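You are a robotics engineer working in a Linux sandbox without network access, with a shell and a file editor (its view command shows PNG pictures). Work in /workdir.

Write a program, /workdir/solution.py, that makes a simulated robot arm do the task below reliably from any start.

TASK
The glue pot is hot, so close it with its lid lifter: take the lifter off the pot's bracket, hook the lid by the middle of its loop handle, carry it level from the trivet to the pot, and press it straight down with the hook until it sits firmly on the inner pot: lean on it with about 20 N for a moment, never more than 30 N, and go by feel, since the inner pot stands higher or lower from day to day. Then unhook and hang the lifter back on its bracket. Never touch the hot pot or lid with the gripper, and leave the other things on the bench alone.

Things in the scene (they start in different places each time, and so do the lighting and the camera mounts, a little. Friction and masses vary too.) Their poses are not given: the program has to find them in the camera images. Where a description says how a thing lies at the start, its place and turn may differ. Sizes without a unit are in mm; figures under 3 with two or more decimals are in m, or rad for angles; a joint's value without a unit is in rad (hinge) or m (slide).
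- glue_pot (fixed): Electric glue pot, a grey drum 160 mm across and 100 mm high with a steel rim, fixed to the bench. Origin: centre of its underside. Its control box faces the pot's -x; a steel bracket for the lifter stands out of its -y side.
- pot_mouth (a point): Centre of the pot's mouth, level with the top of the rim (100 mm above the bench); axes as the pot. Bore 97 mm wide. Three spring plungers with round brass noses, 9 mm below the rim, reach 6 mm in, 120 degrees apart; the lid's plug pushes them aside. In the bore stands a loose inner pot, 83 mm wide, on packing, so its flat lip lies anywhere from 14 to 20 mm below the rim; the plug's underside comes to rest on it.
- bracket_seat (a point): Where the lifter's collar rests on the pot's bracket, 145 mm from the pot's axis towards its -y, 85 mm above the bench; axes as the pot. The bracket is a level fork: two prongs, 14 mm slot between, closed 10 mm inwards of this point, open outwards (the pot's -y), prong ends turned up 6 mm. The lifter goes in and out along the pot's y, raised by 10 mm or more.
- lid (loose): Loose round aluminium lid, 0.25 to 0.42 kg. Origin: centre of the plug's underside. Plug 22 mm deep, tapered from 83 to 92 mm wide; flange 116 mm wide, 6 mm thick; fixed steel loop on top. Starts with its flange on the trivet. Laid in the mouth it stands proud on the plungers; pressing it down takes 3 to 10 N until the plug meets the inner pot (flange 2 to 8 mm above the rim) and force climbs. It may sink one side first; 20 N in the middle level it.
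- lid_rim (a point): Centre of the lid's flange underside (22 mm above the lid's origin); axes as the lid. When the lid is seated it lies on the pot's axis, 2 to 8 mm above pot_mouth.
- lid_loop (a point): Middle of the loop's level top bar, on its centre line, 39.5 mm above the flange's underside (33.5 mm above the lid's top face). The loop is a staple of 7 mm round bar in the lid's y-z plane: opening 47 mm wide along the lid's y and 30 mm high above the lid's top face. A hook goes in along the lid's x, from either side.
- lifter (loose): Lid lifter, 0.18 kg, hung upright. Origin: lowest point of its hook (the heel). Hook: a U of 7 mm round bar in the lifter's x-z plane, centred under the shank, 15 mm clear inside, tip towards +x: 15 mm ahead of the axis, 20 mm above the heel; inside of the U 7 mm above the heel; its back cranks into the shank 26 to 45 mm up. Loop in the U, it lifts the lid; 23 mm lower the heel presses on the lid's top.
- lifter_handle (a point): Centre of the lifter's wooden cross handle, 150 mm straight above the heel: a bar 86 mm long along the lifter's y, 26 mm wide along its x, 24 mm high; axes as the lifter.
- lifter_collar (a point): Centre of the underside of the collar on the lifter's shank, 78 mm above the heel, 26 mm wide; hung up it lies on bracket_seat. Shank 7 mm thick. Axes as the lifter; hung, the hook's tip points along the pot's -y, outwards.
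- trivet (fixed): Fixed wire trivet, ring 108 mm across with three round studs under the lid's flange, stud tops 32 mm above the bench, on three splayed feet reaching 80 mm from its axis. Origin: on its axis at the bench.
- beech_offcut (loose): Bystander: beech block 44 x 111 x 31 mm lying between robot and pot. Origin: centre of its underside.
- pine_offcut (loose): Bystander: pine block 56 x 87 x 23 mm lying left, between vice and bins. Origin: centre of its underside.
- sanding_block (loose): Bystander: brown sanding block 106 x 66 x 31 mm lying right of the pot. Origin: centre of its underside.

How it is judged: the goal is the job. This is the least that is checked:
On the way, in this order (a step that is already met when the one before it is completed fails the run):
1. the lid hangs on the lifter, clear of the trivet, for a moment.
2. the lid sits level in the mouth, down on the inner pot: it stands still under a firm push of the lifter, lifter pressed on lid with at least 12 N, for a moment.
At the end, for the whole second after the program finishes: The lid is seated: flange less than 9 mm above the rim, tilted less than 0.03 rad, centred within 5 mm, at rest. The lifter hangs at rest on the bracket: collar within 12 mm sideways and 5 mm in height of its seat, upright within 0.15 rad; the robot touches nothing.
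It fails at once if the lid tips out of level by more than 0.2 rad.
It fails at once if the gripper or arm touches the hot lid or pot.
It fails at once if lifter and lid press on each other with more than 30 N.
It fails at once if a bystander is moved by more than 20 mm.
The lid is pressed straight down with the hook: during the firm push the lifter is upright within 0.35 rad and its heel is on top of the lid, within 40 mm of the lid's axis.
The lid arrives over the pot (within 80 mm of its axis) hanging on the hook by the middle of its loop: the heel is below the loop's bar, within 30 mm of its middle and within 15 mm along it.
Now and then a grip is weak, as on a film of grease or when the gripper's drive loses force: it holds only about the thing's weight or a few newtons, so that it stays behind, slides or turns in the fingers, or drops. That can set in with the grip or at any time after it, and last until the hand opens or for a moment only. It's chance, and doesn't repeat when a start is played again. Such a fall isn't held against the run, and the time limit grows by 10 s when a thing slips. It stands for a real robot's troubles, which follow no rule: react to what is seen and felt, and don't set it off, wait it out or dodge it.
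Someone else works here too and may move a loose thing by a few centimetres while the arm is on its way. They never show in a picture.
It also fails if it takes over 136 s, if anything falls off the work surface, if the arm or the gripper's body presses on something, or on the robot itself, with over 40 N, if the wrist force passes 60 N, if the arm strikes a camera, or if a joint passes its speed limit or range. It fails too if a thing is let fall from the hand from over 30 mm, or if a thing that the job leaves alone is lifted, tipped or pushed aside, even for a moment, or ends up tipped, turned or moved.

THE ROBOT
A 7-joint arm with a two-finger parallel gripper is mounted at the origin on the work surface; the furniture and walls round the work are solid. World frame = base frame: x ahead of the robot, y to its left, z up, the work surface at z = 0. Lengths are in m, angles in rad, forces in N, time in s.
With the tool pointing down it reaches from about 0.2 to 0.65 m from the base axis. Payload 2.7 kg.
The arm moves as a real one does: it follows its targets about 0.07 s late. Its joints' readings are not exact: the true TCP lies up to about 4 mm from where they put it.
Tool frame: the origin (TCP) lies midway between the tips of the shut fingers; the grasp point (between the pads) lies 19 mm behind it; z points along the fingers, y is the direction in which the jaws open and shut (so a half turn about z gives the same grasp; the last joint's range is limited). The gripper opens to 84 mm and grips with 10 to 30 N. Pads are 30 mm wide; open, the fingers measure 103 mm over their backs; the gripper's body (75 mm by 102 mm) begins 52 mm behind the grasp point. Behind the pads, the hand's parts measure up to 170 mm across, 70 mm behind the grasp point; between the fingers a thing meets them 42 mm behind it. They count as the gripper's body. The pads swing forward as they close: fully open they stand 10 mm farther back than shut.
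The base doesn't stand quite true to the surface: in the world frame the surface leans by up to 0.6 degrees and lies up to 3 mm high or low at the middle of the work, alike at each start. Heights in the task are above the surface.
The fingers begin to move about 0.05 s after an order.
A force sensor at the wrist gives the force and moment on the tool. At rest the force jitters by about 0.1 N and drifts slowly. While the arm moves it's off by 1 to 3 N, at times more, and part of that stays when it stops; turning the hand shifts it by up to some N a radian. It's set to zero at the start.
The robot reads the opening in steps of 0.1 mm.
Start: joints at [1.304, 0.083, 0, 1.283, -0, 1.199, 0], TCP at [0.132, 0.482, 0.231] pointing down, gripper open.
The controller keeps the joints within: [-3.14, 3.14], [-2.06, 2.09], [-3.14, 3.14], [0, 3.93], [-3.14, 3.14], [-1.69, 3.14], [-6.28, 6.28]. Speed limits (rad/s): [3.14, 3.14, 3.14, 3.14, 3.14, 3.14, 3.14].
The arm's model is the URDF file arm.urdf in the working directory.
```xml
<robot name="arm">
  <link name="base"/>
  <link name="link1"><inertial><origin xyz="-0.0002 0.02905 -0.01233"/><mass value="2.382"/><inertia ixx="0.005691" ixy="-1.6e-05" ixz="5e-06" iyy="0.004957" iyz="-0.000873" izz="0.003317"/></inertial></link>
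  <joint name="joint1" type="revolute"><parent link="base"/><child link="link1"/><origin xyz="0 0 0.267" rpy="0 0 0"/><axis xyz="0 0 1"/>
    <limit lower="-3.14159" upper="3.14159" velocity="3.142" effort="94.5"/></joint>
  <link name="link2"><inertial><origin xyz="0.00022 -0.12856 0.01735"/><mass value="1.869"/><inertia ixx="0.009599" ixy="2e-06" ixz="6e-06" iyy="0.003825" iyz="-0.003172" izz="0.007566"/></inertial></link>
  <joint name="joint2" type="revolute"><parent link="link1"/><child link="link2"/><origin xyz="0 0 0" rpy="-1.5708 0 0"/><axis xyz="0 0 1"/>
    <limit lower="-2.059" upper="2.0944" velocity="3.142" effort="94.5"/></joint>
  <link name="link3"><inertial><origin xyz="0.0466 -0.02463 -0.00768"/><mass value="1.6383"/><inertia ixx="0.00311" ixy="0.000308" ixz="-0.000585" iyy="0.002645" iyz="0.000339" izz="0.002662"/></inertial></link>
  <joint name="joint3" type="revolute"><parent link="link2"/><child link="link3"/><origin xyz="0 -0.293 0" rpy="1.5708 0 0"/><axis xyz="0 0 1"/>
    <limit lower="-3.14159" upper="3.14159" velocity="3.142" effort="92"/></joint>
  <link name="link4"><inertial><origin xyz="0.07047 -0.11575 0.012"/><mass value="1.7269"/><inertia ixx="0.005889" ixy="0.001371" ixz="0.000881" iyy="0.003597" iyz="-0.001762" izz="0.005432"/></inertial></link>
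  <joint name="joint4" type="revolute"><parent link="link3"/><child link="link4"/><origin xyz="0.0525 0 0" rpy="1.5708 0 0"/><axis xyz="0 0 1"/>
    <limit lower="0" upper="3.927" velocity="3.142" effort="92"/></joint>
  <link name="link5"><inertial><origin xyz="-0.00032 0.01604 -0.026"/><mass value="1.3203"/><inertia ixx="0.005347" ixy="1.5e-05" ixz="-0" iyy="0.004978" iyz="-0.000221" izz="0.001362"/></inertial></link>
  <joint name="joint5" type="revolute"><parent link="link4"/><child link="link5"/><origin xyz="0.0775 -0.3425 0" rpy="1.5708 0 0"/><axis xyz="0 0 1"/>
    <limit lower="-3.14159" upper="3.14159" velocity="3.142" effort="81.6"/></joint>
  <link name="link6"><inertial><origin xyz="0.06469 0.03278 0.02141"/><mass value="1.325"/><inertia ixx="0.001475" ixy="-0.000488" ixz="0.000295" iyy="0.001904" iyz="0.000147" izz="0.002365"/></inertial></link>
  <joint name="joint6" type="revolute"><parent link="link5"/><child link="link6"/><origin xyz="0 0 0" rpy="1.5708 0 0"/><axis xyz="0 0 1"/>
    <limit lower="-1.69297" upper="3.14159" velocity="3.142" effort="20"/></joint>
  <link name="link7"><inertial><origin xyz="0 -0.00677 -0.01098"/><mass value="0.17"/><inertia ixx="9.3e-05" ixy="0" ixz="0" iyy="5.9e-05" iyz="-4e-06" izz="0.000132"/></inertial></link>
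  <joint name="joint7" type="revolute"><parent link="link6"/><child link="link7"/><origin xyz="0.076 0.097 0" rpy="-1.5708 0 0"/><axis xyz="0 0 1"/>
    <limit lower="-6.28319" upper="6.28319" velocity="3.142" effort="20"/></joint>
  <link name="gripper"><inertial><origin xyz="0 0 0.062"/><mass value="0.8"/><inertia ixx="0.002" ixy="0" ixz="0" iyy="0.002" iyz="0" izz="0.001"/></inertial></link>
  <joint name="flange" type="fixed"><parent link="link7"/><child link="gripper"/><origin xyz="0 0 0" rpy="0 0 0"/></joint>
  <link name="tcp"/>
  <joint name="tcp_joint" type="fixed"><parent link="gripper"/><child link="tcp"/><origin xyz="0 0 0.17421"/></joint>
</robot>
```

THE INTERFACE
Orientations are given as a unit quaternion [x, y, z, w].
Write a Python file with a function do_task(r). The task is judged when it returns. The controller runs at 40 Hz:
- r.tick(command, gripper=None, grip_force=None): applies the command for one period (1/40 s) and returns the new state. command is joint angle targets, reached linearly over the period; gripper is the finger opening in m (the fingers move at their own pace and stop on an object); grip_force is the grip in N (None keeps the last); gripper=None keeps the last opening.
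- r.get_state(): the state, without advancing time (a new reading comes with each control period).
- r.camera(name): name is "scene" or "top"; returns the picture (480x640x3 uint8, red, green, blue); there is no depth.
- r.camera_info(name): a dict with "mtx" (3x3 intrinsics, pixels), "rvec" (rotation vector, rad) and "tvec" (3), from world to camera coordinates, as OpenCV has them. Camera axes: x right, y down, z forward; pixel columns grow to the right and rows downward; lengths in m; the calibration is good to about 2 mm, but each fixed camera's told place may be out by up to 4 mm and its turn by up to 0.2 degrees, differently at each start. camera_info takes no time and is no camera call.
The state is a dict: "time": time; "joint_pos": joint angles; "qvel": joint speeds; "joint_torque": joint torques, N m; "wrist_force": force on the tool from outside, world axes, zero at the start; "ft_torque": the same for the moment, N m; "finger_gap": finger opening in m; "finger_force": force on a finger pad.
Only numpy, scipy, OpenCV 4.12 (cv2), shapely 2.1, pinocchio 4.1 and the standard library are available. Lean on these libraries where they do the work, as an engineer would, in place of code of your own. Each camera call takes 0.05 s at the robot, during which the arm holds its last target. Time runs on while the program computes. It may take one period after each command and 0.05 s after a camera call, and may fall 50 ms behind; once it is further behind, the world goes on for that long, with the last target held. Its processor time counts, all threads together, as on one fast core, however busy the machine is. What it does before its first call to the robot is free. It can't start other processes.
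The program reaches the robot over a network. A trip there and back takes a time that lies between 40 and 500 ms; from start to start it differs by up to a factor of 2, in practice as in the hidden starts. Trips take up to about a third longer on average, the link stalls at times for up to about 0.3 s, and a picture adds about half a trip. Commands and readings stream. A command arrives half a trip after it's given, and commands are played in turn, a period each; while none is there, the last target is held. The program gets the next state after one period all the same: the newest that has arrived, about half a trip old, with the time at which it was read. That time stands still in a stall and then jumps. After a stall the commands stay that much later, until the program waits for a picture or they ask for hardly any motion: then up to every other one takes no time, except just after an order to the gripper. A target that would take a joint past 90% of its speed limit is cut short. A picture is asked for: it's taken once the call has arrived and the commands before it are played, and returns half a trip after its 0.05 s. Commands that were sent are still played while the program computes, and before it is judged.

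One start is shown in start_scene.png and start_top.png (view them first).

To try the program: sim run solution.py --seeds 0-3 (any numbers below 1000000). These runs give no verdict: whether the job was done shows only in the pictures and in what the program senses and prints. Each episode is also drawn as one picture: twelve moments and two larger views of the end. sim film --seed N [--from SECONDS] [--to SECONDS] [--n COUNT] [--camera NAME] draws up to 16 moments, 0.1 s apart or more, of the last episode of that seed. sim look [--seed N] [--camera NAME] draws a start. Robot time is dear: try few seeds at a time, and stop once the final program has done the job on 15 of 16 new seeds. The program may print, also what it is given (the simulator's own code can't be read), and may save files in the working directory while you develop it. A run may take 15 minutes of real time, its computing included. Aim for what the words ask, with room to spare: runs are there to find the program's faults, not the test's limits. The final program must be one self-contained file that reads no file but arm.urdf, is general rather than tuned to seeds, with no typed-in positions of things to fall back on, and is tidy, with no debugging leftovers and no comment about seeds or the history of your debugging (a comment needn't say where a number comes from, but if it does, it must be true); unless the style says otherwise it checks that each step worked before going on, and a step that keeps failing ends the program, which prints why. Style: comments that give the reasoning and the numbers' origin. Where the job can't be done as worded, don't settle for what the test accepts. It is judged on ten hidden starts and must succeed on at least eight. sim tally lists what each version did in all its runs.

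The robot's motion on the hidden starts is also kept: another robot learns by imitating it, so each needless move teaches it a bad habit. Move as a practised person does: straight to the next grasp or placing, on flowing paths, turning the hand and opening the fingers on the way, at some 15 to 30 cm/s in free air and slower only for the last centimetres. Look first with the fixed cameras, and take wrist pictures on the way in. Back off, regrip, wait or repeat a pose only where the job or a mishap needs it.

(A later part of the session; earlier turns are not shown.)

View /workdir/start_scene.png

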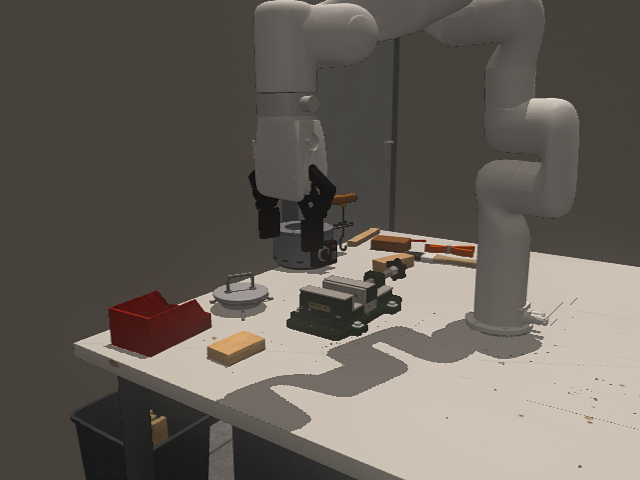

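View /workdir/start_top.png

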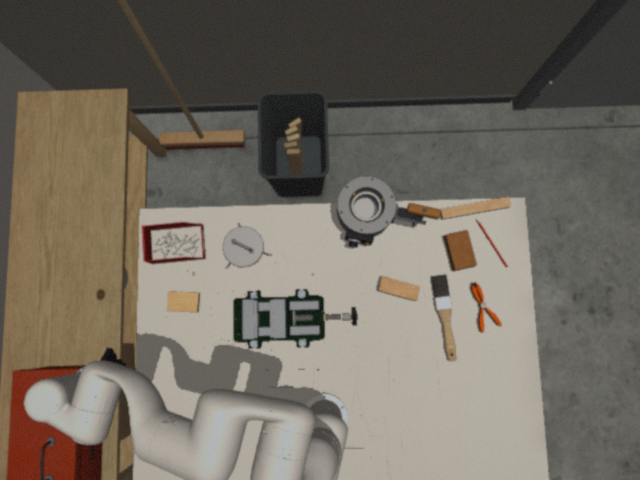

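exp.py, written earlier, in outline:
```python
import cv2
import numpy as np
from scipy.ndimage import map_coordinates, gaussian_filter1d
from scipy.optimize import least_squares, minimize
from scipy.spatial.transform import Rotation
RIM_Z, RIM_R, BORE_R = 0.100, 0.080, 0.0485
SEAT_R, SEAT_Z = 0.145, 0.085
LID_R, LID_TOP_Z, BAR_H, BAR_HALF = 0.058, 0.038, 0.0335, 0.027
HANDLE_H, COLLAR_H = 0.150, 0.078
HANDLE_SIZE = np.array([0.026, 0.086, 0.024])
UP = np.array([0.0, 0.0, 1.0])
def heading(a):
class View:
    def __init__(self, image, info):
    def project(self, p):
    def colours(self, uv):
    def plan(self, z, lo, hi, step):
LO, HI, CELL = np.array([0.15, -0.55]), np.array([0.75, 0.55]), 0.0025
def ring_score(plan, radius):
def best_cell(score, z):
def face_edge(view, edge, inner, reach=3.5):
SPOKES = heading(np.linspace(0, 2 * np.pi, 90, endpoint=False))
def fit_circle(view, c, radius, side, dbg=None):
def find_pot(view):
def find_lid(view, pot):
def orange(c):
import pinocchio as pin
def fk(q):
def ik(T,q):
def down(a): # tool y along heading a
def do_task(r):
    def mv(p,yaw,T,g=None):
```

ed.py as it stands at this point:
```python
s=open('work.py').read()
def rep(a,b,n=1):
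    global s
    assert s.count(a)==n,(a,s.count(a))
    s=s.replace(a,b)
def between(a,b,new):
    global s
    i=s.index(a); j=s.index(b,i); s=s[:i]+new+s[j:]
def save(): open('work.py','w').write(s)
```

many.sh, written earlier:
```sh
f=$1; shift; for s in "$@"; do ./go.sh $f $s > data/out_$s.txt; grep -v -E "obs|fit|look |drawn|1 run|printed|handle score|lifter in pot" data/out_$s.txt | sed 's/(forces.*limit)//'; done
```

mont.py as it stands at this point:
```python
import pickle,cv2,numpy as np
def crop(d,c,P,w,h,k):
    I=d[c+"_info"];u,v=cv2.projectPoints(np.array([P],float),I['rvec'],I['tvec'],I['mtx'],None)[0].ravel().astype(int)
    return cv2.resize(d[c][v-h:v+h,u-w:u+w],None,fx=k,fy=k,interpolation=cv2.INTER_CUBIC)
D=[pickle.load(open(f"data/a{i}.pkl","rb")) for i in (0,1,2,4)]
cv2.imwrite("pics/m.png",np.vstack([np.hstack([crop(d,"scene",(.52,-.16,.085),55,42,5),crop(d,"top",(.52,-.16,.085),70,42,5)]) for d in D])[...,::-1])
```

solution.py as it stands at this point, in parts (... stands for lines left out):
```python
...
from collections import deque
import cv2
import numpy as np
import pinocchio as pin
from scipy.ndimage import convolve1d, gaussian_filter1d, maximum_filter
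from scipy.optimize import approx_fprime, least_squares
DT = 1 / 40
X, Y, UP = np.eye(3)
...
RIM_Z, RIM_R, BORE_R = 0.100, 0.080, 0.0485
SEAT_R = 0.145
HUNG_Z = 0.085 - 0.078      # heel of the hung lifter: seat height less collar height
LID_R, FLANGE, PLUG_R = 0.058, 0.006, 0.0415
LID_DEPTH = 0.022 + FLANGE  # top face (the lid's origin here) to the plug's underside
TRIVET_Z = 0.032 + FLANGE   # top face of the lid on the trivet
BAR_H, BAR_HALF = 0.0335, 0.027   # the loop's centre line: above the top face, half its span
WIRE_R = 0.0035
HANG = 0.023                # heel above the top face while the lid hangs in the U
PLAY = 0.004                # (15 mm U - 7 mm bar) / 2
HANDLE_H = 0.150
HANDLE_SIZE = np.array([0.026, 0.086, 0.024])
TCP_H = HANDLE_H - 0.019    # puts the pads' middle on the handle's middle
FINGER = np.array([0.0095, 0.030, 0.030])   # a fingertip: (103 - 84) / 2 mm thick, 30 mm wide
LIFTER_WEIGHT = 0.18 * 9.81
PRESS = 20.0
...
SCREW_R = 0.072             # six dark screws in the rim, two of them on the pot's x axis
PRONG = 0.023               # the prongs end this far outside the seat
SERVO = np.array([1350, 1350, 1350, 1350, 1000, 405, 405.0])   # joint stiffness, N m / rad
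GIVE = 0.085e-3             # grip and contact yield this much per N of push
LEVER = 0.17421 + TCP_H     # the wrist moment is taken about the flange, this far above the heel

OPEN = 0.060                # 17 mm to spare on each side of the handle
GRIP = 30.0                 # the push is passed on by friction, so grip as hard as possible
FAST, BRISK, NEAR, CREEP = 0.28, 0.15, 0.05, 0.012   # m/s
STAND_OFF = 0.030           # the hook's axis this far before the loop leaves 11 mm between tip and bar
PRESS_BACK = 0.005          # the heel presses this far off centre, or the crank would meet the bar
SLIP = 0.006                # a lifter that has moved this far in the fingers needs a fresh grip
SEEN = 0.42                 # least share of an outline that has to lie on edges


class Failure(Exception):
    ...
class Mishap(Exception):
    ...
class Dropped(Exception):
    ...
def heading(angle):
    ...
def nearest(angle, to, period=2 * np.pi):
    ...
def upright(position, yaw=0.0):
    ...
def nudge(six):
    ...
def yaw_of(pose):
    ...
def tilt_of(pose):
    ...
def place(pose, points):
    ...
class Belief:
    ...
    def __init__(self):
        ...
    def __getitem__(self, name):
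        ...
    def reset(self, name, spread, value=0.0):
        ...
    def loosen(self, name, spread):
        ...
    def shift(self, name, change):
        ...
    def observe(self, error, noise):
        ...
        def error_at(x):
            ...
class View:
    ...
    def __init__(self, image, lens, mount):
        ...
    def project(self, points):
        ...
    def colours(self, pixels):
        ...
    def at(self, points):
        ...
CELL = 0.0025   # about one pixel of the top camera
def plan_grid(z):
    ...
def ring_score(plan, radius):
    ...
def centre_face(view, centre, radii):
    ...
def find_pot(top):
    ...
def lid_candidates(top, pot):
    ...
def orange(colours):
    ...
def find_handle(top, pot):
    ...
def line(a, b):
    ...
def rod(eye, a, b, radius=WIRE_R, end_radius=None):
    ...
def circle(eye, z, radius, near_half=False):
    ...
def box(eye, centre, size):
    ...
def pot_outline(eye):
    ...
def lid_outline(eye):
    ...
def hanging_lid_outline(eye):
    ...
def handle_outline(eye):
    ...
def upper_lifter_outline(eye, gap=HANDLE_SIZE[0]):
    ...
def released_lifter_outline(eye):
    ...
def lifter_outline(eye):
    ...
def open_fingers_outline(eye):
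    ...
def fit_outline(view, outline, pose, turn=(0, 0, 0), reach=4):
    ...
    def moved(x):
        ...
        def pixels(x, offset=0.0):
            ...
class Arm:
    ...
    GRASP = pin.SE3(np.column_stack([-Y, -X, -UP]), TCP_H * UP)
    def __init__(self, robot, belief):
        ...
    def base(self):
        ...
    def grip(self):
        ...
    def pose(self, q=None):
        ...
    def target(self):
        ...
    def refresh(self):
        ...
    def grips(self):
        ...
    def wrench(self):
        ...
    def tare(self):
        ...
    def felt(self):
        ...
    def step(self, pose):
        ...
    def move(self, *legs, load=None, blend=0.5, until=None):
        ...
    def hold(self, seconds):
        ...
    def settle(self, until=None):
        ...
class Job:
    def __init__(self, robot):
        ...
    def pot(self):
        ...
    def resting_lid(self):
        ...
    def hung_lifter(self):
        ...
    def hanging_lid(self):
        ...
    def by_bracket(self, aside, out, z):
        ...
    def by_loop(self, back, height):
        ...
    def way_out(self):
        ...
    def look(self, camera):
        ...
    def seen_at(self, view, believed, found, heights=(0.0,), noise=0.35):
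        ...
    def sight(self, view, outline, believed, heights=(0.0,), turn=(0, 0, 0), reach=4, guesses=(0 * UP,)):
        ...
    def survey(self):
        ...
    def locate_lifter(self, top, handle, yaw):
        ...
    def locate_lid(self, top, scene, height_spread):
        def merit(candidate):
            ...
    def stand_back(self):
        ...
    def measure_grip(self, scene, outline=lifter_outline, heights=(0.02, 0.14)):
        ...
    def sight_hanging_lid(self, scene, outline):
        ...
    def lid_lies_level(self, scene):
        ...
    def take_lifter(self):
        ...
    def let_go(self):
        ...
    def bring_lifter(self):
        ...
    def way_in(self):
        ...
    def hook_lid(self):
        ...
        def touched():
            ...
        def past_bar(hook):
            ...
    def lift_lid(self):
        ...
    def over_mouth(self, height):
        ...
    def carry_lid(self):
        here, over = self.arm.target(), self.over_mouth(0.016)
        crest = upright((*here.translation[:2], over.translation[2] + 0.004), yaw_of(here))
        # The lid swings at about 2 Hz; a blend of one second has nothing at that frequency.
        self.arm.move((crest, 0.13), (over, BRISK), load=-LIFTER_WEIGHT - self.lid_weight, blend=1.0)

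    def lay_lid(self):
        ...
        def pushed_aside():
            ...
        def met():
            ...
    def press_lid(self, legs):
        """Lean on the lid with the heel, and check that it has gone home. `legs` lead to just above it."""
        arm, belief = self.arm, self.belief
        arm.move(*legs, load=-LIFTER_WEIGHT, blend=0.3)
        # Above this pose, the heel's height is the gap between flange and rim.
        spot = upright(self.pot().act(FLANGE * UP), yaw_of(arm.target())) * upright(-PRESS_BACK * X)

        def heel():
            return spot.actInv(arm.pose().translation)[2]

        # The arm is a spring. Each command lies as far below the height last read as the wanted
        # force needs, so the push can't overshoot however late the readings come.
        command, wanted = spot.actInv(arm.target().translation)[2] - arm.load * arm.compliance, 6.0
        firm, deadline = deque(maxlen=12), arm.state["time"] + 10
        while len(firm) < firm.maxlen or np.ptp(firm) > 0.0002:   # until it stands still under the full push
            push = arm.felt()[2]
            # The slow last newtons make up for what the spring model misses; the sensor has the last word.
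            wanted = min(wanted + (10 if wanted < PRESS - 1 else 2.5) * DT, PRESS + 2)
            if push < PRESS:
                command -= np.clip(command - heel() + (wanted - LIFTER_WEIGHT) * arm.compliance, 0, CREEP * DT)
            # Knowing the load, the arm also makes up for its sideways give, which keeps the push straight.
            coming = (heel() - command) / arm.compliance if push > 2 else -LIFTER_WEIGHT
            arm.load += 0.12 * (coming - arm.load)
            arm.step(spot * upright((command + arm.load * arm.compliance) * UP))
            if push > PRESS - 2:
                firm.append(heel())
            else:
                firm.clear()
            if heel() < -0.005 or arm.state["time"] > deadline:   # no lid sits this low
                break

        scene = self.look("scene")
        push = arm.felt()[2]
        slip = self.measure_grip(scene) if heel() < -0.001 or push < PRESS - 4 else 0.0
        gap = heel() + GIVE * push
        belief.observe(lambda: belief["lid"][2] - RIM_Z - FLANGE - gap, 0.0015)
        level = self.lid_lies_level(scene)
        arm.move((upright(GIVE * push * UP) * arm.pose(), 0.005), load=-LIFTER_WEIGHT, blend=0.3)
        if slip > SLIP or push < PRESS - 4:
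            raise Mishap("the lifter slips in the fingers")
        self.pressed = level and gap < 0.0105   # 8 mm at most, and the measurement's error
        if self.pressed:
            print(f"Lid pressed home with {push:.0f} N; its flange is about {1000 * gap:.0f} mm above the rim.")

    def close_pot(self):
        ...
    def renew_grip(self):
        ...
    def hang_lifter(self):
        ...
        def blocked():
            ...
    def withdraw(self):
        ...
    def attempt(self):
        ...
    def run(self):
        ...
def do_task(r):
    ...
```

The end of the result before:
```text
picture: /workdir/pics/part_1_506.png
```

```bash
cd /workdir; python3 - <<'E'
import pickle,numpy as np
for sd in (20,21,22,23,24,25,26,27,106,111):
    log,p,_=pickle.load(open(f"data/run_{sd}.pkl","rb")); k=[x[4] for x in p]
    M=np.array([l[2]['ft_torque'] for l in log]); F=np.array([l[2]['wrist_force'] for l in log])
    W=p[4][3]['wrist_force'][2]-p[5][3]['wrist_force'][2]
    lat=lambda a,b,z: (np.linalg.norm(M[k[a]:k[b],:2]-p[z][3]['ft_torque'][:2],axis=1)/.305).max()
    print(sd,"carry: side force %.2f N -> swing <= %.3f rad | out %.1f hook %.1f back %.1f hang %.1f N"%(lat(5,6,5),lat(5,6,5)/W,lat(3,4,4),lat(4,5,4),(np.linalg.norm(M[k[7]+55:k[8],:2]-p[4][3]['ft_torque'][:2],axis=1)/.305).max(),lat(8,9,8)))
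E
sim run solution.py --seeds 508-515 | grep -v drawn; sim tally | tail -5
```

```text
20 carry: side force 0.23 N -> swing <= 0.070 rad | out 0.4 hook 1.5 back 0.4 hang 0.8 N
21 carry: side force 0.28 N -> swing <= 0.098 rad | out 0.4 hook 0.6 back 0.4 hang 1.1 N
22 carry: side force 0.24 N -> swing <= 0.073 rad | out 0.3 hook 0.7 back 0.3 hang 1.2 N
23 carry: side force 0.27 N -> swing <= 0.070 rad | out 0.4 hook 1.0 back 0.4 hang 0.9 N
24 carry: side force 0.26 N -> swing <= 0.091 rad | out 0.7 hook 0.6 back 0.4 hang 1.0 N
25 carry: side force 0.23 N -> swing <= 0.074 rad | out 0.6 hook 0.6 back 0.4 hang 1.1 N
26 carry: side force 0.23 N -> swing <= 0.076 rad | out 0.3 hook 0.6 back 0.4 hang 0.9 N
27 carry: side force 0.64 N -> swing <= 0.226 rad | out 0.3 hook 0.6 back 0.3 hang 0.9 N
106 carry: side force 0.27 N -> swing <= 0.090 rad | out 0.4 hook 2.0 back 0.8 hang 0.9 N
111 carry: side force 0.23 N -> swing <= 0.063 rad | out 0.9 hook 1.8 back 0.4 hang 1.3 N
seed 508: ran (36.69 s, 0.35 s of it while the program computed)
  peaks (forces smoothed over 0.04 s; joint_speed as a share of its limit): {'wrist_N': 18.69, 'joint_speed': 0.3}
  printed:
    The lid hangs askew; setting it down to hook it nearer the middle.
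    Lid pressed home with 21 N; its flange is about 5 mm above the rim.
    The pot is closed and the lifter hangs on its bracket.
seed 509: ran (34.94 s, 0.35 s of it while the program computed)
  peaks (forces smoothed over 0.04 s; joint_speed as a share of its limit): {'wrist_N': 18.26, 'joint_speed': 0.33}
  printed:
    Lid pressed home with 20 N; its flange is about 5 mm above the rim.
    The pot is closed and the lifter hangs on its bracket.
seed 510: ran (37.08 s, 0.36 s of it while the program computed)
  peaks (forces smoothed over 0.04 s; joint_speed as a share of its limit): {'wrist_N': 18.37, 'joint_speed': 0.31}
  printed:
    Lid pressed home with 20 N; its flange is about 6 mm above the rim.
    The pot is closed and the lifter hangs on its bracket.
seed 511: ran (37.13 s, 0.33 s of it while the program computed)
  peaks (forces smoothed over 0.04 s; joint_speed as a share of its limit): {'wrist_N': 17.9, 'joint_speed': 0.29}
  printed:
    Lid pressed home with 20 N; its flange is about 7 mm above the rim.
    The pot is closed and the lifter hangs on its bracket.
seed 512: ran (39.91 s, 0.3 s of it while the program computed)
  peaks (forces smoothed over 0.04 s; joint_speed as a share of its limit): {'wrist_N': 17.92, 'joint_speed': 0.29}
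  printed:
    Lid pressed home with 19 N; its flange is about 9 mm above the rim.
    The pot is closed and the lifter hangs on its bracket.
seed 513: ran (37.86 s, 0.33 s of it while the program computed)
  peaks (forces smoothed over 0.04 s; joint_speed as a share of its limit): {'wrist_N': 18.44, 'joint_speed': 0.43}
  printed:
    Lid pressed home with 20 N; its flange is about 6 mm above the rim.
    The pot is closed and the lifter hangs on its bracket.
seed 514: ran (35.74 s, 0.31 s of it while the program computed)
  peaks (forces smoothed over 0.04 s; joint_speed as a share of its limit): {'wrist_N': 17.56, 'joint_speed': 0.28}
  printed:
    Lid pressed home with 19 N; its flange is about 6 mm above the rim.
    The pot is closed and the lifter hangs on its bracket.
seed 515: ran (36.4 s, 0.35 s of it while the program computed)
  peaks (forces smoothed over 0.04 s; joint_speed as a share of its limit): {'wrist_N': 18.83, 'joint_speed': 0.44}
  printed:
    Lid pressed home with 20 N; its flange is about 5 mm above the rim.
    The pot is closed and the lifter hangs on its bracket.
8 run
version 38, dev_33.py: 1 runs, on seeds 33; peak wrist force 17 N, highest fall 0 mm, largest shift of a thing to be left alone 0 mm
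version 39, dev_31.py: 1 runs, on seeds 31; peak wrist force 2 N, highest fall 941 mm, largest shift of a thing to be left alone 0 mm
version 40, dev_31.py: 1 runs, on seeds 31; peak wrist force 18 N, highest fall 0 mm, largest shift of a thing to be left alone 0 mm
version 41, dev_33.py: 1 runs, on seeds 33; peak wrist force 18 N, highest fall 0 mm, largest shift of a thing to be left alone 0 mm
version 42, solution.py as it stands: 16 runs, on seeds 500-515; peak wrist force 20 N, highest fall 0 mm, largest shift of a thing to be left alone 0 mm
```

```bash
cd /workdir; python3 - <<'E'
import pickle,numpy as np,glob
from exp import fk
np.set_printoptions(precision=2,suppress=True)
log,p,_=pickle.load(open(f"data/run_27.pkl","rb")); k=[x[4] for x in p]
z=p[5][3]['ft_torque']; pv=None
for l in log[k[5]+40:k[6]]:
    s=l[2]; x=fk(s['joint_pos']).translation
    if pv and s['time']>pv[0]: print("%.3f"%s['time'],(x-pv[1])/(s['time']-pv[0]),(s['ft_torque']-z)[:2]/.305)
    pv=(s['time'],x)
G=[];T=0
for f in glob.glob("data/run_*.pkl"):
    log,p,_=pickle.load(open(f,"rb")); t=np.array([l[2]['time'] for l in log]); d=np.diff(t); T+=len(t)/40
    n=0
    for x in d:
        if x==0:n+=1
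        else:
            if n>=3:G.append(n/40)
            n=0
print(T,len(G),np.sort(G))
E
```

```text
16.458 [0.   0.   0.12] [0.01 0.01]
16.475 [0.   0.   0.12] [-0.02  0.  ]
16.508 [0.   0.   0.12] [ 0.01 -0.03]
16.533 [0.   0.   0.12] [ 0.01 -0.05]
16.558 [0.   0.   0.13] [-0.01 -0.04]
16.592 [0.   0.   0.13] [-0.01 -0.07]
16.608 [0.   0.   0.13] [-0.02 -0.03]
16.633 [0.   0.   0.13] [ 0.02 -0.01]
16.650 [0.   0.   0.13] [-0.   -0.03]
16.675 [ 0.   -0.    0.13] [ 0.03 -0.01]
16.700 [ 0.   -0.    0.13] [ 0.06 -0.01]
16.742 [ 0.   -0.    0.13] [ 0.07 -0.04]
16.758 [ 0.   -0.01  0.12] [ 0.08 -0.02]
16.783 [ 0.   -0.01  0.12] [ 0.12 -0.02]
16.817 [ 0.01 -0.01  0.12] [ 0.08 -0.04]
16.833 [ 0.01 -0.02  0.11] [ 0.11 -0.01]
16.858 [ 0.01 -0.02  0.11] [ 0.12 -0.05]
16.883 [ 0.01 -0.03  0.1 ] [ 0.17 -0.03]
16.908 [ 0.01 -0.03  0.1 ] [0.15 0.02]
16.942 [ 0.01 -0.04  0.09] [0.17 0.02]
16.958 [ 0.01 -0.05  0.09] [0.17 0.01]
16.983 [ 0.02 -0.05  0.08] [ 0.17 -0.02]
17.000 [ 0.02 -0.06  0.07] [ 0.19 -0.04]
17.042 [ 0.02 -0.07  0.07] [0.19 0.  ]
17.058 [ 0.02 -0.08  0.06] [0.21 0.01]
17.092 [ 0.02 -0.09  0.05] [ 0.17 -0.03]
17.108 [ 0.02 -0.09  0.05] [ 0.14 -0.03]
17.133 [ 0.03 -0.1   0.04] [0.19 0.01]
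17.158 [ 0.03 -0.11  0.03] [ 0.15 -0.02]
17.183 [ 0.03 -0.11  0.03] [ 0.16 -0.  ]
17.208 [ 0.03 -0.12  0.02] [ 0.13 -0.02]
17.242 [ 0.03 -0.12  0.02] [ 0.1 -0. ]
17.258 [ 0.03 -0.13  0.01] [ 0.09 -0.03]
17.283 [ 0.03 -0.13  0.01] [ 0.13 -0.07]
17.308 [ 0.03 -0.14  0.01] [ 0.11 -0.01]
17.333 [ 0.04 -0.14  0.01] [ 0.07 -0.05]
17.358 [ 0.04 -0.14  0.  ] [ 0.06 -0.05]
17.392 [ 0.04 -0.14  0.  ] [ 0.01 -0.05]
17.408 [ 0.04 -0.15 -0.  ] [-0.04 -0.02]
17.433 [ 0.04 -0.15 -0.  ] [ 0.03 -0.02]
17.458 [ 0.04 -0.15 -0.  ] [-0.   -0.08]
17.492 [ 0.04 -0.15 -0.  ] [-0.01 -0.06]
17.508 [ 0.04 -0.15 -0.  ] [-0.01 -0.02]
17.533 [ 0.04 -0.15 -0.  ] [ 0.01 -0.03]
17.558 [ 0.04 -0.15 -0.  ] [ 0.03 -0.04]
17.583 [ 0.04 -0.15 -0.  ] [ 0.02 -0.05]
17.608 [ 0.04 -0.15 -0.  ] [ 0.05 -0.07]
17.633 [ 0.04 -0.15 -0.  ] [ 0.03 -0.04]
17.658 [ 0.04 -0.15 -0.  ] [ 0.03 -0.07]
17.692 [ 0.04 -0.15 -0.  ] [ 0.01 -0.04]
17.700 [ 0.04 -0.15 -0.  ] [ 0.02 -0.06]
17.725 [ 0.04 -0.15 -0.  ] [ 0.01 -0.03]
17.750 [ 0.04 -0.15 -0.  ] [ 0.05 -0.06]
17.783 [ 0.04 -0.15 -0.  ] [ 0.02 -0.02]
17.808 [ 0.04 -0.15 -0.  ] [ 0.03 -0.07]
17.842 [ 0.04 -0.15 -0.  ] [ 0.01 -0.02]
17.858 [ 0.04 -0.15 -0.  ] [ 0.06 -0.  ]
17.875 [ 0.04 -0.15 -0.  ] [ 0.04 -0.02]
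17.908 [ 0.04 -0.15 -0.  ] [ 0.04 -0.04]
17.933 [ 0.04 -0.15 -0.  ] [ 0.03 -0.04]
17.950 [ 0.04 -0.15 -0.  ] [ 0.01 -0.09]
17.992 [ 0.04 -0.15 -0.  ] [ 0.04 -0.03]
18.008 [ 0.04 -0.15 -0.  ] [ 0.02 -0.06]
18.033 [ 0.04 -0.15 -0.  ] [-0.01 -0.05]
18.058 [ 0.04 -0.15 -0.  ] [-0.02  0.  ]
18.067 [ 0.04 -0.14 -0.  ] [ 0.05 -0.03]
18.233 [ 0.04 -0.15 -0.  ] [-0.08 -0.13]
18.250 [ 0.03 -0.13  0.  ] [-0.48 -0.2 ]
18.292 [ 0.02 -0.09  0.  ] [-0.6  -0.22]
18.308 [ 0.01 -0.05 -0.  ] [-0.53 -0.14]
18.325 [ 0.01 -0.03 -0.  ] [-0.48 -0.17]
18.358 [ 0.   -0.01 -0.  ] [-0.4  -0.13]
18.392 [-0.  0. -0.] [0.02 0.04]
18.408 [ 0.   -0.01 -0.  ] [0.31 0.08]
18.442 [ 0.02 -0.05 -0.  ] [0.39 0.09]
18.458 [ 0.03 -0.09 -0.  ] [0.4  0.03]
18.475 [ 0.03 -0.11  0.  ] [0.38 0.02]
18.508 [ 0.04 -0.13  0.  ] [0.33 0.02]
18.533 [ 0.04 -0.15 -0.  ] [0.49 0.08]
18.558 [ 0.04 -0.15 -0.  ] [0.43 0.07]
18.583 [ 0.04 -0.15 -0.  ] [0.5  0.09]
18.608 [ 0.04 -0.15 -0.  ] [0.45 0.05]
18.633 [ 0.04 -0.15 -0.  ] [0.39 0.03]
18.658 [ 0.04 -0.15 -0.  ] [ 0.32 -0.02]
18.692 [ 0.04 -0.15 -0.  ] [ 0.14 -0.04]
18.708 [ 0.04 -0.15 -0.  ] [ 0.07 -0.04]
18.733 [ 0.04 -0.15 -0.  ] [-0.07 -0.06]
18.750 [ 0.04 -0.15 -0.  ] [-0.24 -0.07]
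18.792 [ 0.04 -0.15 -0.  ] [-0.37 -0.08]
18.808 [ 0.04 -0.15 -0.  ] [-0.43 -0.12]
18.833 [ 0.04 -0.15 -0.  ] [-0.41 -0.09]
18.858 [ 0.04 -0.15 -0.  ] [-0.33 -0.07]
18.883 [ 0.04 -0.15 -0.  ] [-0.31 -0.09]
18.900 [ 0.04 -0.15 -0.  ] [-0.27 -0.04]
18.942 [ 0.04 -0.15 -0.  ] [-0.05 -0.04]
18.958 [ 0.04 -0.14 -0.  ] [ 0.02 -0.03]
18.992 [ 0.04 -0.14 -0.  ] [0.18 0.01]
19.008 [ 0.04 -0.14 -0.  ] [0.28 0.02]
19.033 [ 0.04 -0.14 -0.  ] [ 0.3  -0.01]
19.058 [ 0.04 -0.14 -0.  ] [0.37 0.01]
19.083 [ 0.04 -0.14 -0.  ] [ 0.32 -0.02]
19.100 [ 0.04 -0.14 -0.  ] [ 0.33 -0.02]
19.133 [ 0.04 -0.14 -0.  ] [0.26 0.  ]
19.158 [ 0.04 -0.14 -0.  ] [ 0.19 -0.04]
19.192 [ 0.04 -0.14 -0.  ] [-0. -0.]
19.208 [ 0.04 -0.14 -0.  ] [-0.12 -0.06]
19.225 [ 0.03 -0.14 -0.  ] [-0.14 -0.04]
19.267 [ 0.03 -0.13 -0.  ] [-0.34 -0.09]
19.292 [ 0.03 -0.13 -0.  ] [-0.36 -0.07]
19.308 [ 0.03 -0.13 -0.  ] [-0.38 -0.06]
19.333 [ 0.03 -0.12 -0.  ] [-0.35 -0.09]
19.358 [ 0.03 -0.11 -0.  ] [-0.31 -0.07]
19.383 [ 0.03 -0.11 -0.  ] [-0.28 -0.09]
19.408 [ 0.03 -0.1  -0.  ] [-0.21 -0.04]
19.425 [ 0.02 -0.09 -0.  ] [-0.19 -0.06]
19.458 [ 0.02 -0.09 -0.  ] [-0.05 -0.07]
19.483 [ 0.02 -0.08 -0.  ] [ 0.07 -0.04]
19.500 [ 0.02 -0.07 -0.  ] [ 0.06 -0.05]
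19.542 [ 0.02 -0.06 -0.  ] [ 0.13 -0.05]
953.675 32 [0.07 0.07 0.07 0.07 0.07 0.07 0.07 0.1  0.1  0.1  0.1  0.1  0.1  0.12
 0.12 0.12 0.12 0.12 0.15 0.15 0.15 0.15 0.15 0.15 0.17 0.17 0.2  0.2
 0.2  0.23 0.23 0.25]
```

```bash
cd /workdir; python3 - <<'E'
from ed import *
rep("(crest, 0.13), (over, BRISK)","(crest, 0.13), (over, CARRY)")
rep('''STAND_OFF = 0.030 ''','''# A stall of the link stops and restarts the arm dead, which can swing the hanging lid by about
# 1.5 rad per m/s (estimated from the wrist moment). This speed keeps that well under 0.2 rad.
CARRY = 0.08
STAND_OFF = 0.030 ''')
save()
E
grep -v "#DBG" work.py > solution.py; sim run solution.py --seeds 600-615 | grep -vE "drawn|printed" | sed 's/(forces.*limit)//'; sim tally | tail -1
```

```text
seed 600: ran (40.28 s, 0.35 s of it while the program computed)
  peaks : {'wrist_N': 20.26, 'joint_speed': 0.43}
    Lid pressed home with 21 N; its flange is about 4 mm above the rim.
    The pot is closed and the lifter hangs on its bracket.
seed 601: ran (39.92 s, 0.31 s of it while the program computed)
  peaks : {'wrist_N': 18.8, 'joint_speed': 0.38}
    Lid pressed home with 20 N; its flange is about 6 mm above the rim.
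    The pot is closed and the lifter hangs on its bracket.
seed 602: ran (37.77 s, 0.19 s of it while the program computed)
  peaks : {'wrist_N': 18.81, 'joint_speed': 0.29}
    Lid pressed home with 20 N; its flange is about 5 mm above the rim.
    The pot is closed and the lifter hangs on its bracket.
seed 603: ran (40.67 s, 0.33 s of it while the program computed)
  peaks : {'wrist_N': 19.23, 'joint_speed': 0.46}
    Lid pressed home with 21 N; its flange is about 6 mm above the rim.
    The pot is closed and the lifter hangs on its bracket.
seed 604: ran (36.78 s, 0.29 s of it while the program computed)
  peaks : {'wrist_N': 17.79, 'joint_speed': 0.28}
    Lid pressed home with 19 N; its flange is about 8 mm above the rim.
    The pot is closed and the lifter hangs on its bracket.
seed 605: ran (39.02 s, 0.3 s of it while the program computed)
  peaks : {'wrist_N': 21.38, 'joint_speed': 0.33}
    Lid pressed home with 23 N; its flange is about 4 mm above the rim.
    The pot is closed and the lifter hangs on its bracket.
seed 606: ran (38.25 s, 0.32 s of it while the program computed)
  peaks : {'wrist_N': 18.06, 'joint_speed': 0.32}
    Lid pressed home with 20 N; its flange is about 7 mm above the rim.
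    The pot is closed and the lifter hangs on its bracket.
seed 607: ran (36.72 s, 0.35 s of it while the program computed)
  peaks : {'wrist_N': 17.95, 'joint_speed': 0.25}
    Lid pressed home with 20 N; its flange is about 7 mm above the rim.
    The pot is closed and the lifter hangs on its bracket.
seed 608: ran (36.19 s, 0.31 s of it while the program computed)
  peaks : {'wrist_N': 17.96, 'joint_speed': 0.45}
    Lid pressed home with 19 N; its flange is about 5 mm above the rim.
    The pot is closed and the lifter hangs on its bracket.
seed 609: ran (38.19 s, 0.31 s of it while the program computed)
  peaks : {'wrist_N': 18.18, 'joint_speed': 0.44}
    Lid pressed home with 20 N; its flange is about 8 mm above the rim.
    The pot is closed and the lifter hangs on its bracket.
seed 610: ran (38.37 s, 0.36 s of it while the program computed)
  peaks : {'wrist_N': 18.06, 'joint_speed': 0.29}
    Lid pressed home with 20 N; its flange is about 6 mm above the rim.
    The pot is closed and the lifter hangs on its bracket.
seed 611: ran (41.34 s, 0.31 s of it while the program computed)
  peaks : {'wrist_N': 17.96, 'joint_speed': 0.25}
    The lid hangs askew; setting it down to hook it nearer the middle.
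    Lid pressed home with 20 N; its flange is about 9 mm above the rim.
    The pot is closed and the lifter hangs on its bracket.
seed 612: ran (36.84 s, 0.33 s of it while the program computed)
  peaks : {'wrist_N': 18.3, 'joint_speed': 0.46}
    Lid pressed home with 20 N; its flange is about 6 mm above the rim.
    The pot is closed and the lifter hangs on its bracket.
seed 613: ran (39.01 s, 0.32 s of it while the program computed)
  peaks : {'wrist_N': 18.14, 'joint_speed': 0.3}
    Lid pressed home with 20 N; its flange is about 9 mm above the rim.
    The pot is closed and the lifter hangs on its bracket.
seed 614: ran (59.92 s, 0.53 s of it while the program computed)
  peaks : {'wrist_N': 23.95, 'joint_speed': 0.31}
    Mishap: the lifter slips in the fingers; taking a fresh grip at the bracket.
    Lid pressed home with 20 N; its flange is about 7 mm above the rim.
    The pot is closed and the lifter hangs on its bracket.
seed 615: ran (36.27 s, 0.35 s of it while the program computed)
  peaks : {'wrist_N': 19.15, 'joint_speed': 0.27}
    Lid pressed home with 20 N; its flange is about 5 mm above the rim.
    The pot is closed and the lifter hangs on its bracket.
16 run
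version 43, solution.py as it stands: 16 runs, on seeds 600-615; peak wrist force 24 N, highest fall 0 mm, largest shift of a thing to be left alone 0 mm
```

View /workdir/pics/part_1_506.png

```bash
cd /workdir; sim film --seed 614 --from 20 --to 35 --n 12; python3 - <<'E'
import cv2,glob,numpy as np
o=[]
for s in range(600,616):
    im=cv2.imread(glob.glob(f"pics/film_*_{s}.png")[0]); c=cv2.resize(im[835:955,820:975],None,fx=3,fy=3,interpolation=cv2.INTER_CUBIC); cv2.putText(c,str(s),(5,20),0,.7,(0,255,255),2); o.append(c)
cv2.imwrite("pics/m.png",np.vstack([np.hstack(o[i:i+4]) for i in range(0,16,4)]))
E
cp pics/part_*_614.png pics/p614.png
```

View /workdir/pics/m.png

View /workdir/pics/p614.png

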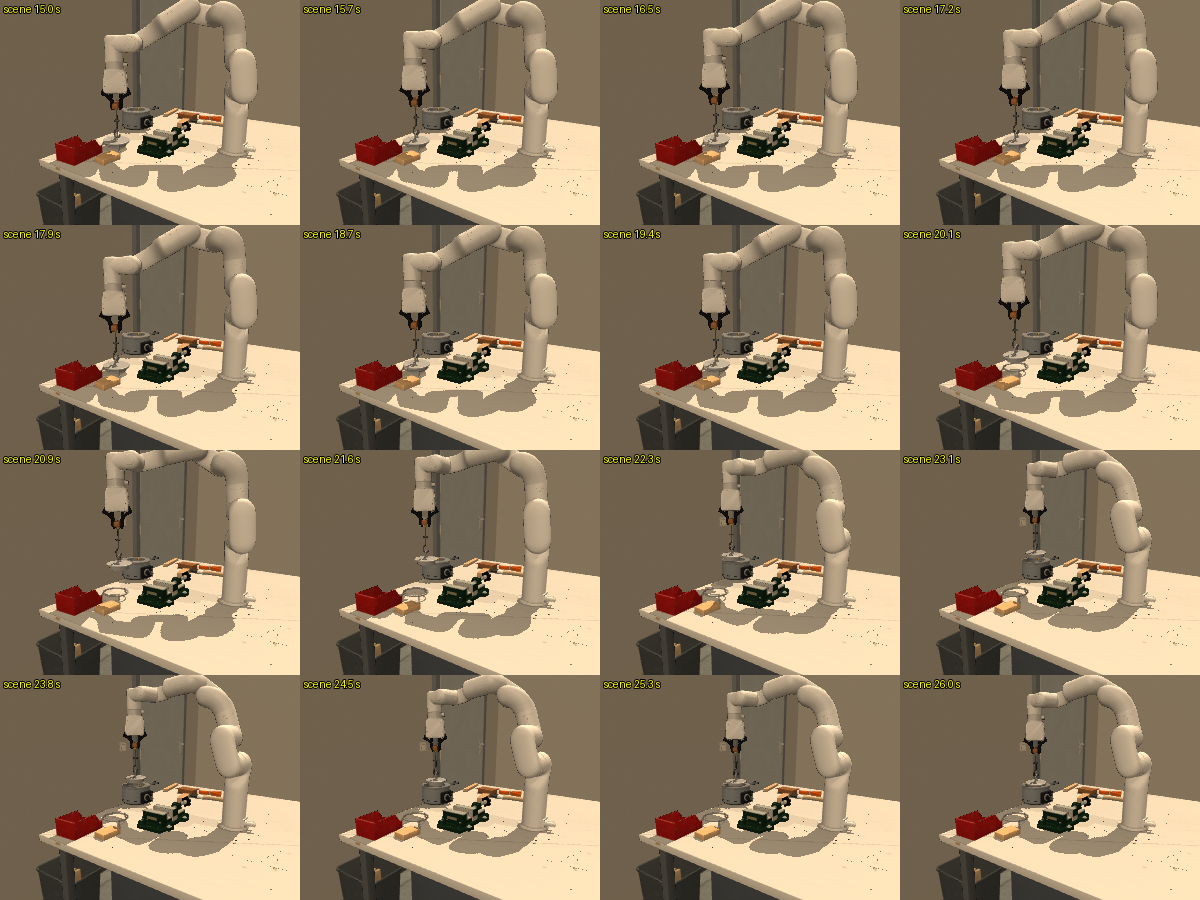

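```text
picture: /workdir/pics/part_2_614.png
```

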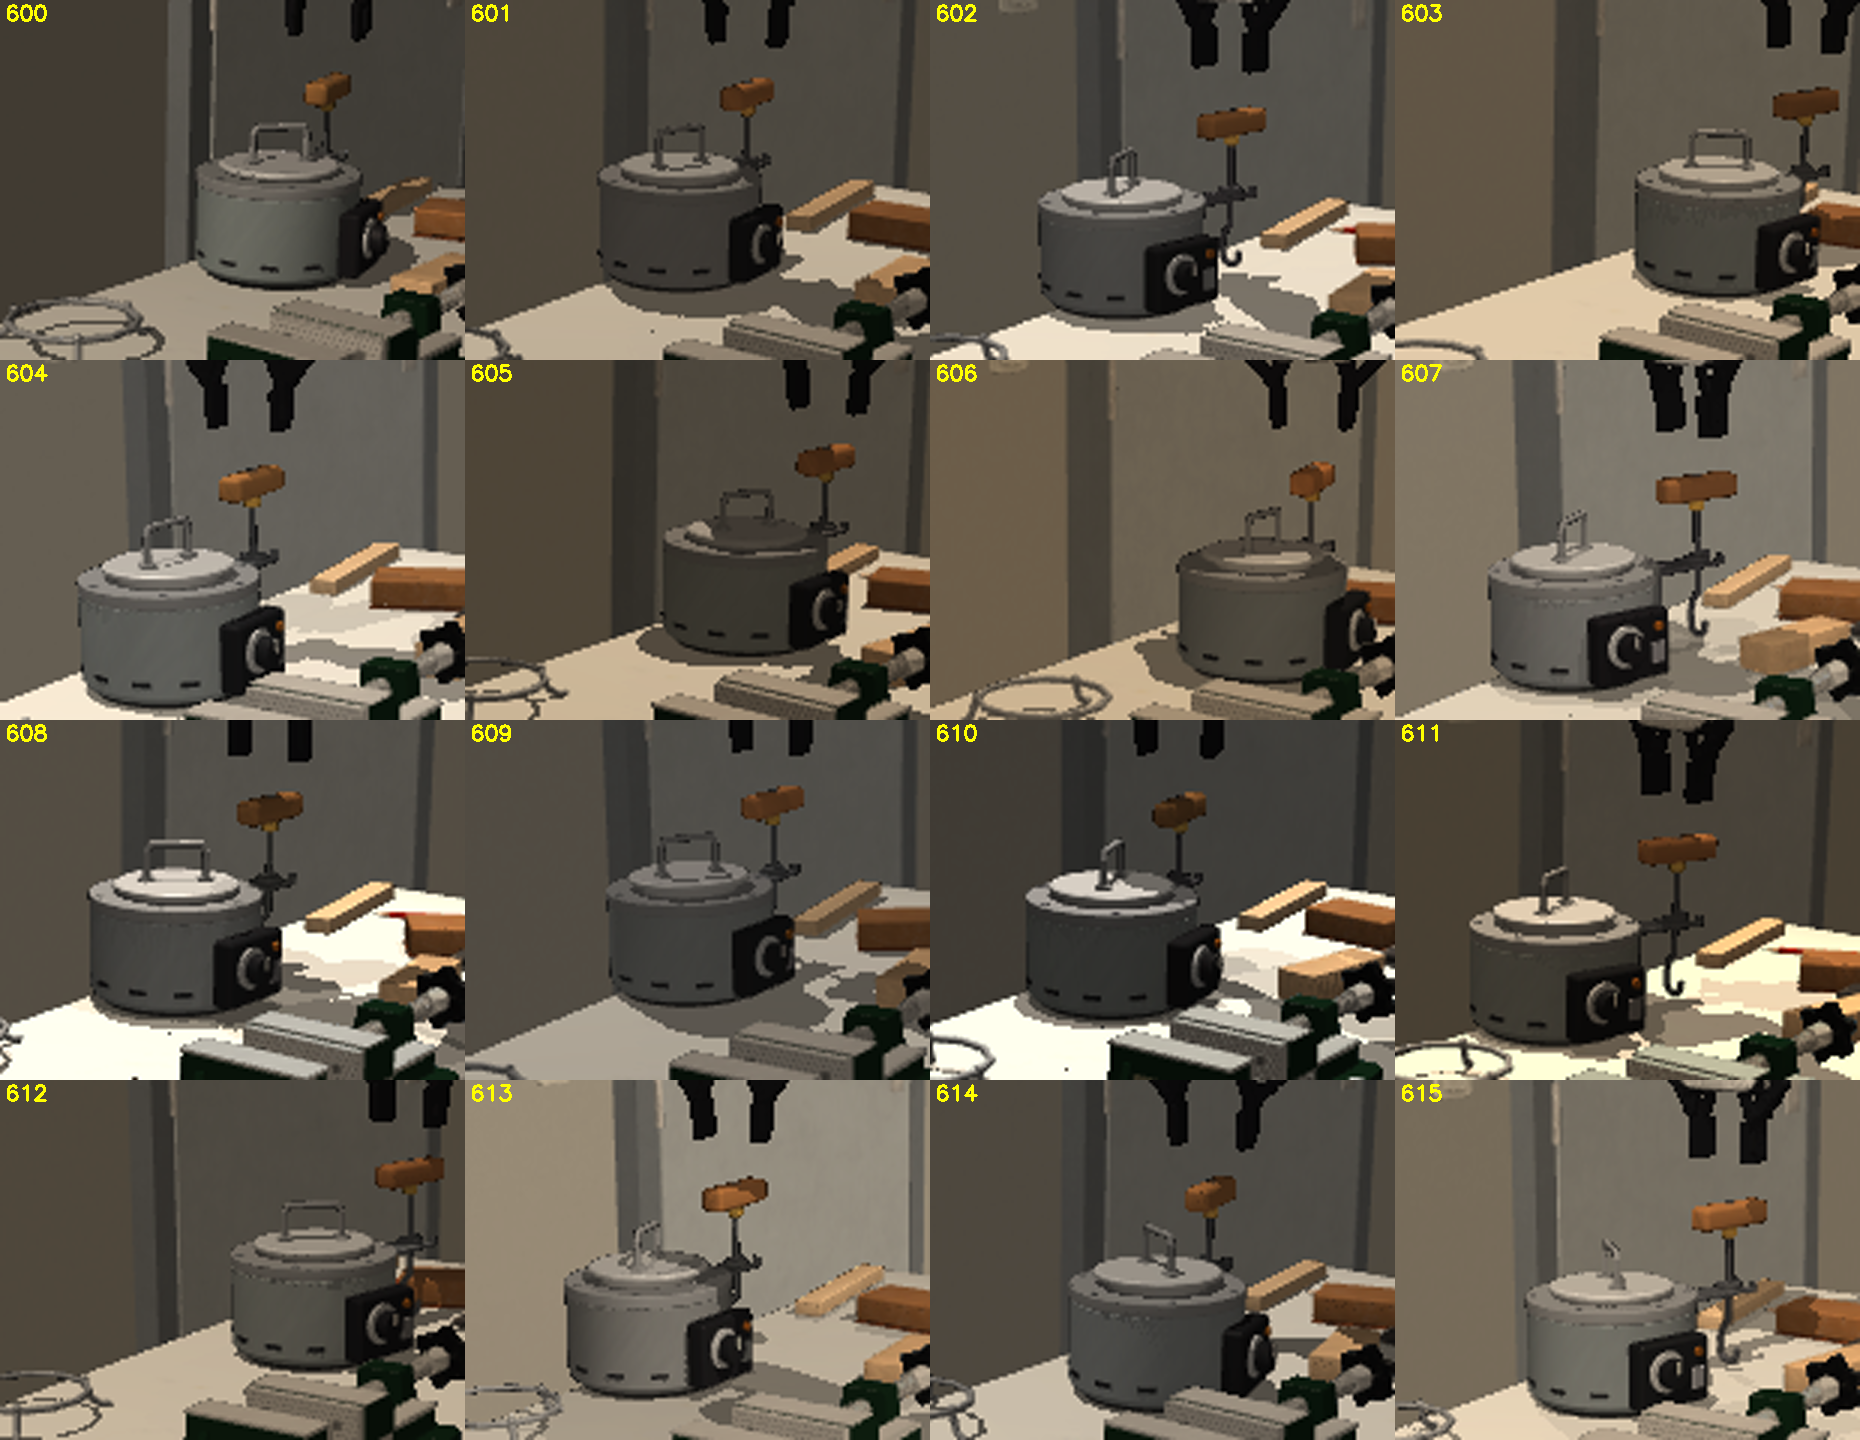

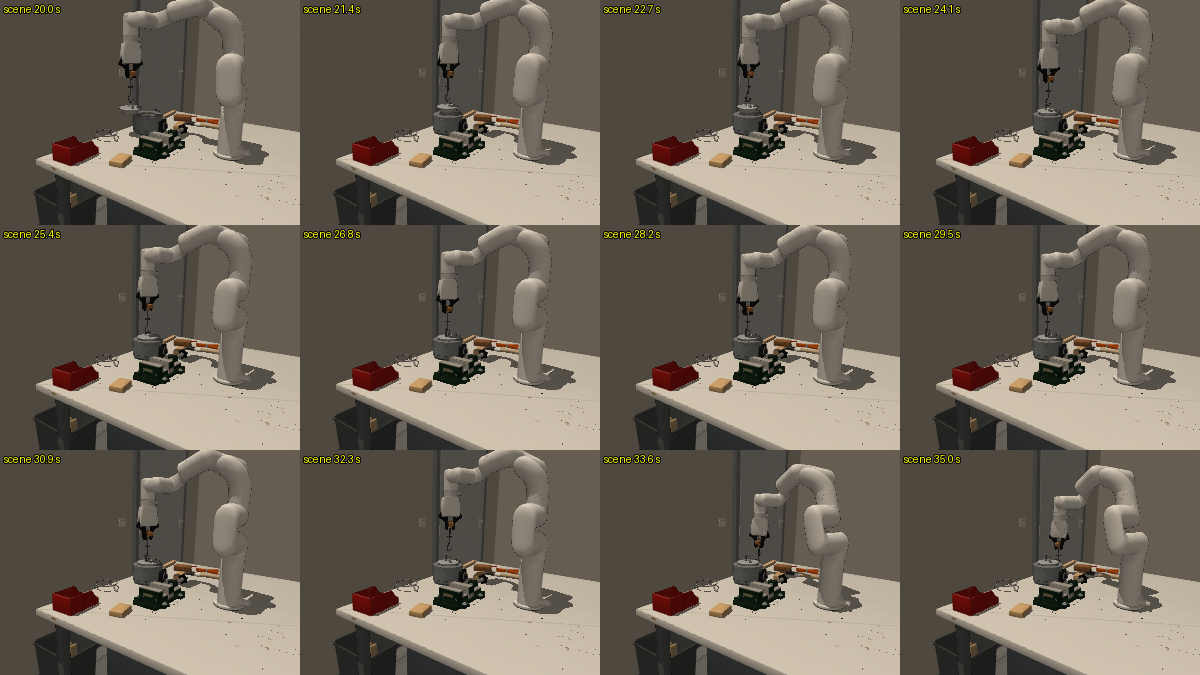

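```bash
cd /workdir; bash many.sh work.py 614 | grep -vE "base|cand|score"; diff <(grep -v "#DBG" work.py) solution.py && sed -n 1,62p solution.py
```

```text
seed 614: ran (39.17 s, 0.43 s of it while the program computed)
  peaks : {'wrist_N': 18.56, 'joint_speed': 0.31}
      held in pot frame [-1.000e-01 -1.446e+02 -7.790e+01] [-0.  -0.7  0.2 -0.1  0.   0. ] [ 0.06 -0.02 -1.82]
      touch 14.7083 [0.21 0.45 0.24] -0.5
      hang [ 0.6 -8.  -9. ]
      hang [ 0.7 -9.6 14.2]
      landed 24.6583 [ -0.1   0.2 -12.5] [ 0.13  0.05 -1.1 ] 2.56
      pressed 20.4 gap 8.1 slip 0.0 [ 0.3 -0.2 20.4]
      level? 0.02 [0.1 0.5 7.4]
    Lid pressed home with 20 N; its flange is about 8 mm above the rim.
      hung [-0.16  0.07  2.86]
      level? 0.015 [-0.1  0.9  7.2]
    The pot is closed and the lifter hangs on its bracket.
"""Close the hot glue pot with its lid lifter.

The lid's plug passes the plungers only if it is within about 2.5 mm of the pot's axis, while
the cameras, the joint readings and the lifter's place in the fingers are each out by more than
that. So one Kalman filter (Belief) estimates these errors along with the things' places, from
outlines fitted in the pictures and from the contacts that the job makes anyway.

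Poses are in the bench frame (z = 0 on the surface), in m and rad. The arm is steered by the
lifter's frame (origin at the heel, x towards the hook's tip), also while the hand is empty.
"""
from collections import deque

import cv2
import numpy as np
import pinocchio as pin
from scipy.ndimage import convolve1d, gaussian_filter1d, maximum_filter
from scipy.optimize import approx_fprime, least_squares

DT = 1 / 40
X, Y, UP = np.eye(3)

# Sizes from the task description.
RIM_Z, RIM_R, BORE_R = 0.100, 0.080, 0.0485
SEAT_R = 0.145
HUNG_Z = 0.085 - 0.078      # heel of the hung lifter: seat height less collar height
LID_R, FLANGE, PLUG_R = 0.058, 0.006, 0.0415
LID_DEPTH = 0.022 + FLANGE  # top face (the lid's origin here) to the plug's underside
TRIVET_Z = 0.032 + FLANGE   # top face of the lid on the trivet
BAR_H, BAR_HALF = 0.0335, 0.027   # the loop's centre line: above the top face, half its span
WIRE_R = 0.0035
HANG = 0.023                # heel above the top face while the lid hangs in the U
PLAY = 0.004                # (15 mm U - 7 mm bar) / 2
HANDLE_H = 0.150
HANDLE_SIZE = np.array([0.026, 0.086, 0.024])
TCP_H = HANDLE_H - 0.019    # puts the pads' middle on the handle's middle
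FINGER = np.array([0.0095, 0.030, 0.030])   # a fingertip: (103 - 84) / 2 mm thick, 30 mm wide
LIFTER_WEIGHT = 0.18 * 9.81
PRESS = 20.0

# Measured in pictures and on the robot.
SCREW_R = 0.072             # six dark screws in the rim, two of them on the pot's x axis
PRONG = 0.023               # the prongs end this far outside the seat
SERVO = np.array([1350, 1350, 1350, 1350, 1000, 405, 405.0])   # joint stiffness, N m / rad
GIVE = 0.085e-3             # grip and contact yield this much per N of push
LEVER = 0.17421 + TCP_H     # the wrist moment is taken about the flange, this far above the heel

OPEN = 0.060                # 17 mm to spare on each side of the handle
GRIP = 30.0                 # the push is passed on by friction, so grip as hard as possible
FAST, BRISK, NEAR, CREEP = 0.28, 0.15, 0.05, 0.012   # m/s
# A stall of the link stops and restarts the arm dead, which can swing the hanging lid by about
# 1.5 rad per m/s (estimated from the wrist moment). This speed keeps that well under 0.2 rad.
CARRY = 0.08
STAND_OFF = 0.030           # the hook's axis this far before the loop leaves 11 mm between tip and bar
PRESS_BACK = 0.005          # the heel presses this far off centre, or the crank would meet the bar
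SLIP = 0.006                # a lifter that has moved this far in the fingers needs a fresh grip
SEEN = 0.42                 # least share of an outline that has to lie on edges


class Failure(Exception):
    """The job can't be finished."""
```

```bash
cd /workdir; python3 - <<'E'
import ast
a=open('solution.py').read()
b=a.replace("SERVO = np.array([1350, 1350, 1350, 1350, 1000, 405, 405.0])   # joint stiffness, N m / rad","# Joint stiffness, N m / rad. Joints 2, 4 and 6 carry a vertical load; the others' values are guesses.\nSERVO = np.array([1350, 1350, 1350, 1350, 1000, 405, 405.0])")
b=b.replace("so the push can't overshoot however late the readings come.","so late readings slow the push down instead of making it overshoot.").replace("are each out by more than\n","can each be out by more than\n").replace('can each be out','are each out')
assert ast.dump(ast.parse(a))==ast.dump(ast.parse(b)) and a!=b
open('solution.py','w').write(b)
E
mkdir -p dev; mv away.py ed.py exp*.py fit.py grab.py inj*.py mont.py rec.py show.py t?.py vis.py work.py *.sh data dev/; rm -rf __pycache__; ls
```

```text
arm.urdf
dev
pics
solution.py
start_scene.png
start_top.png
```

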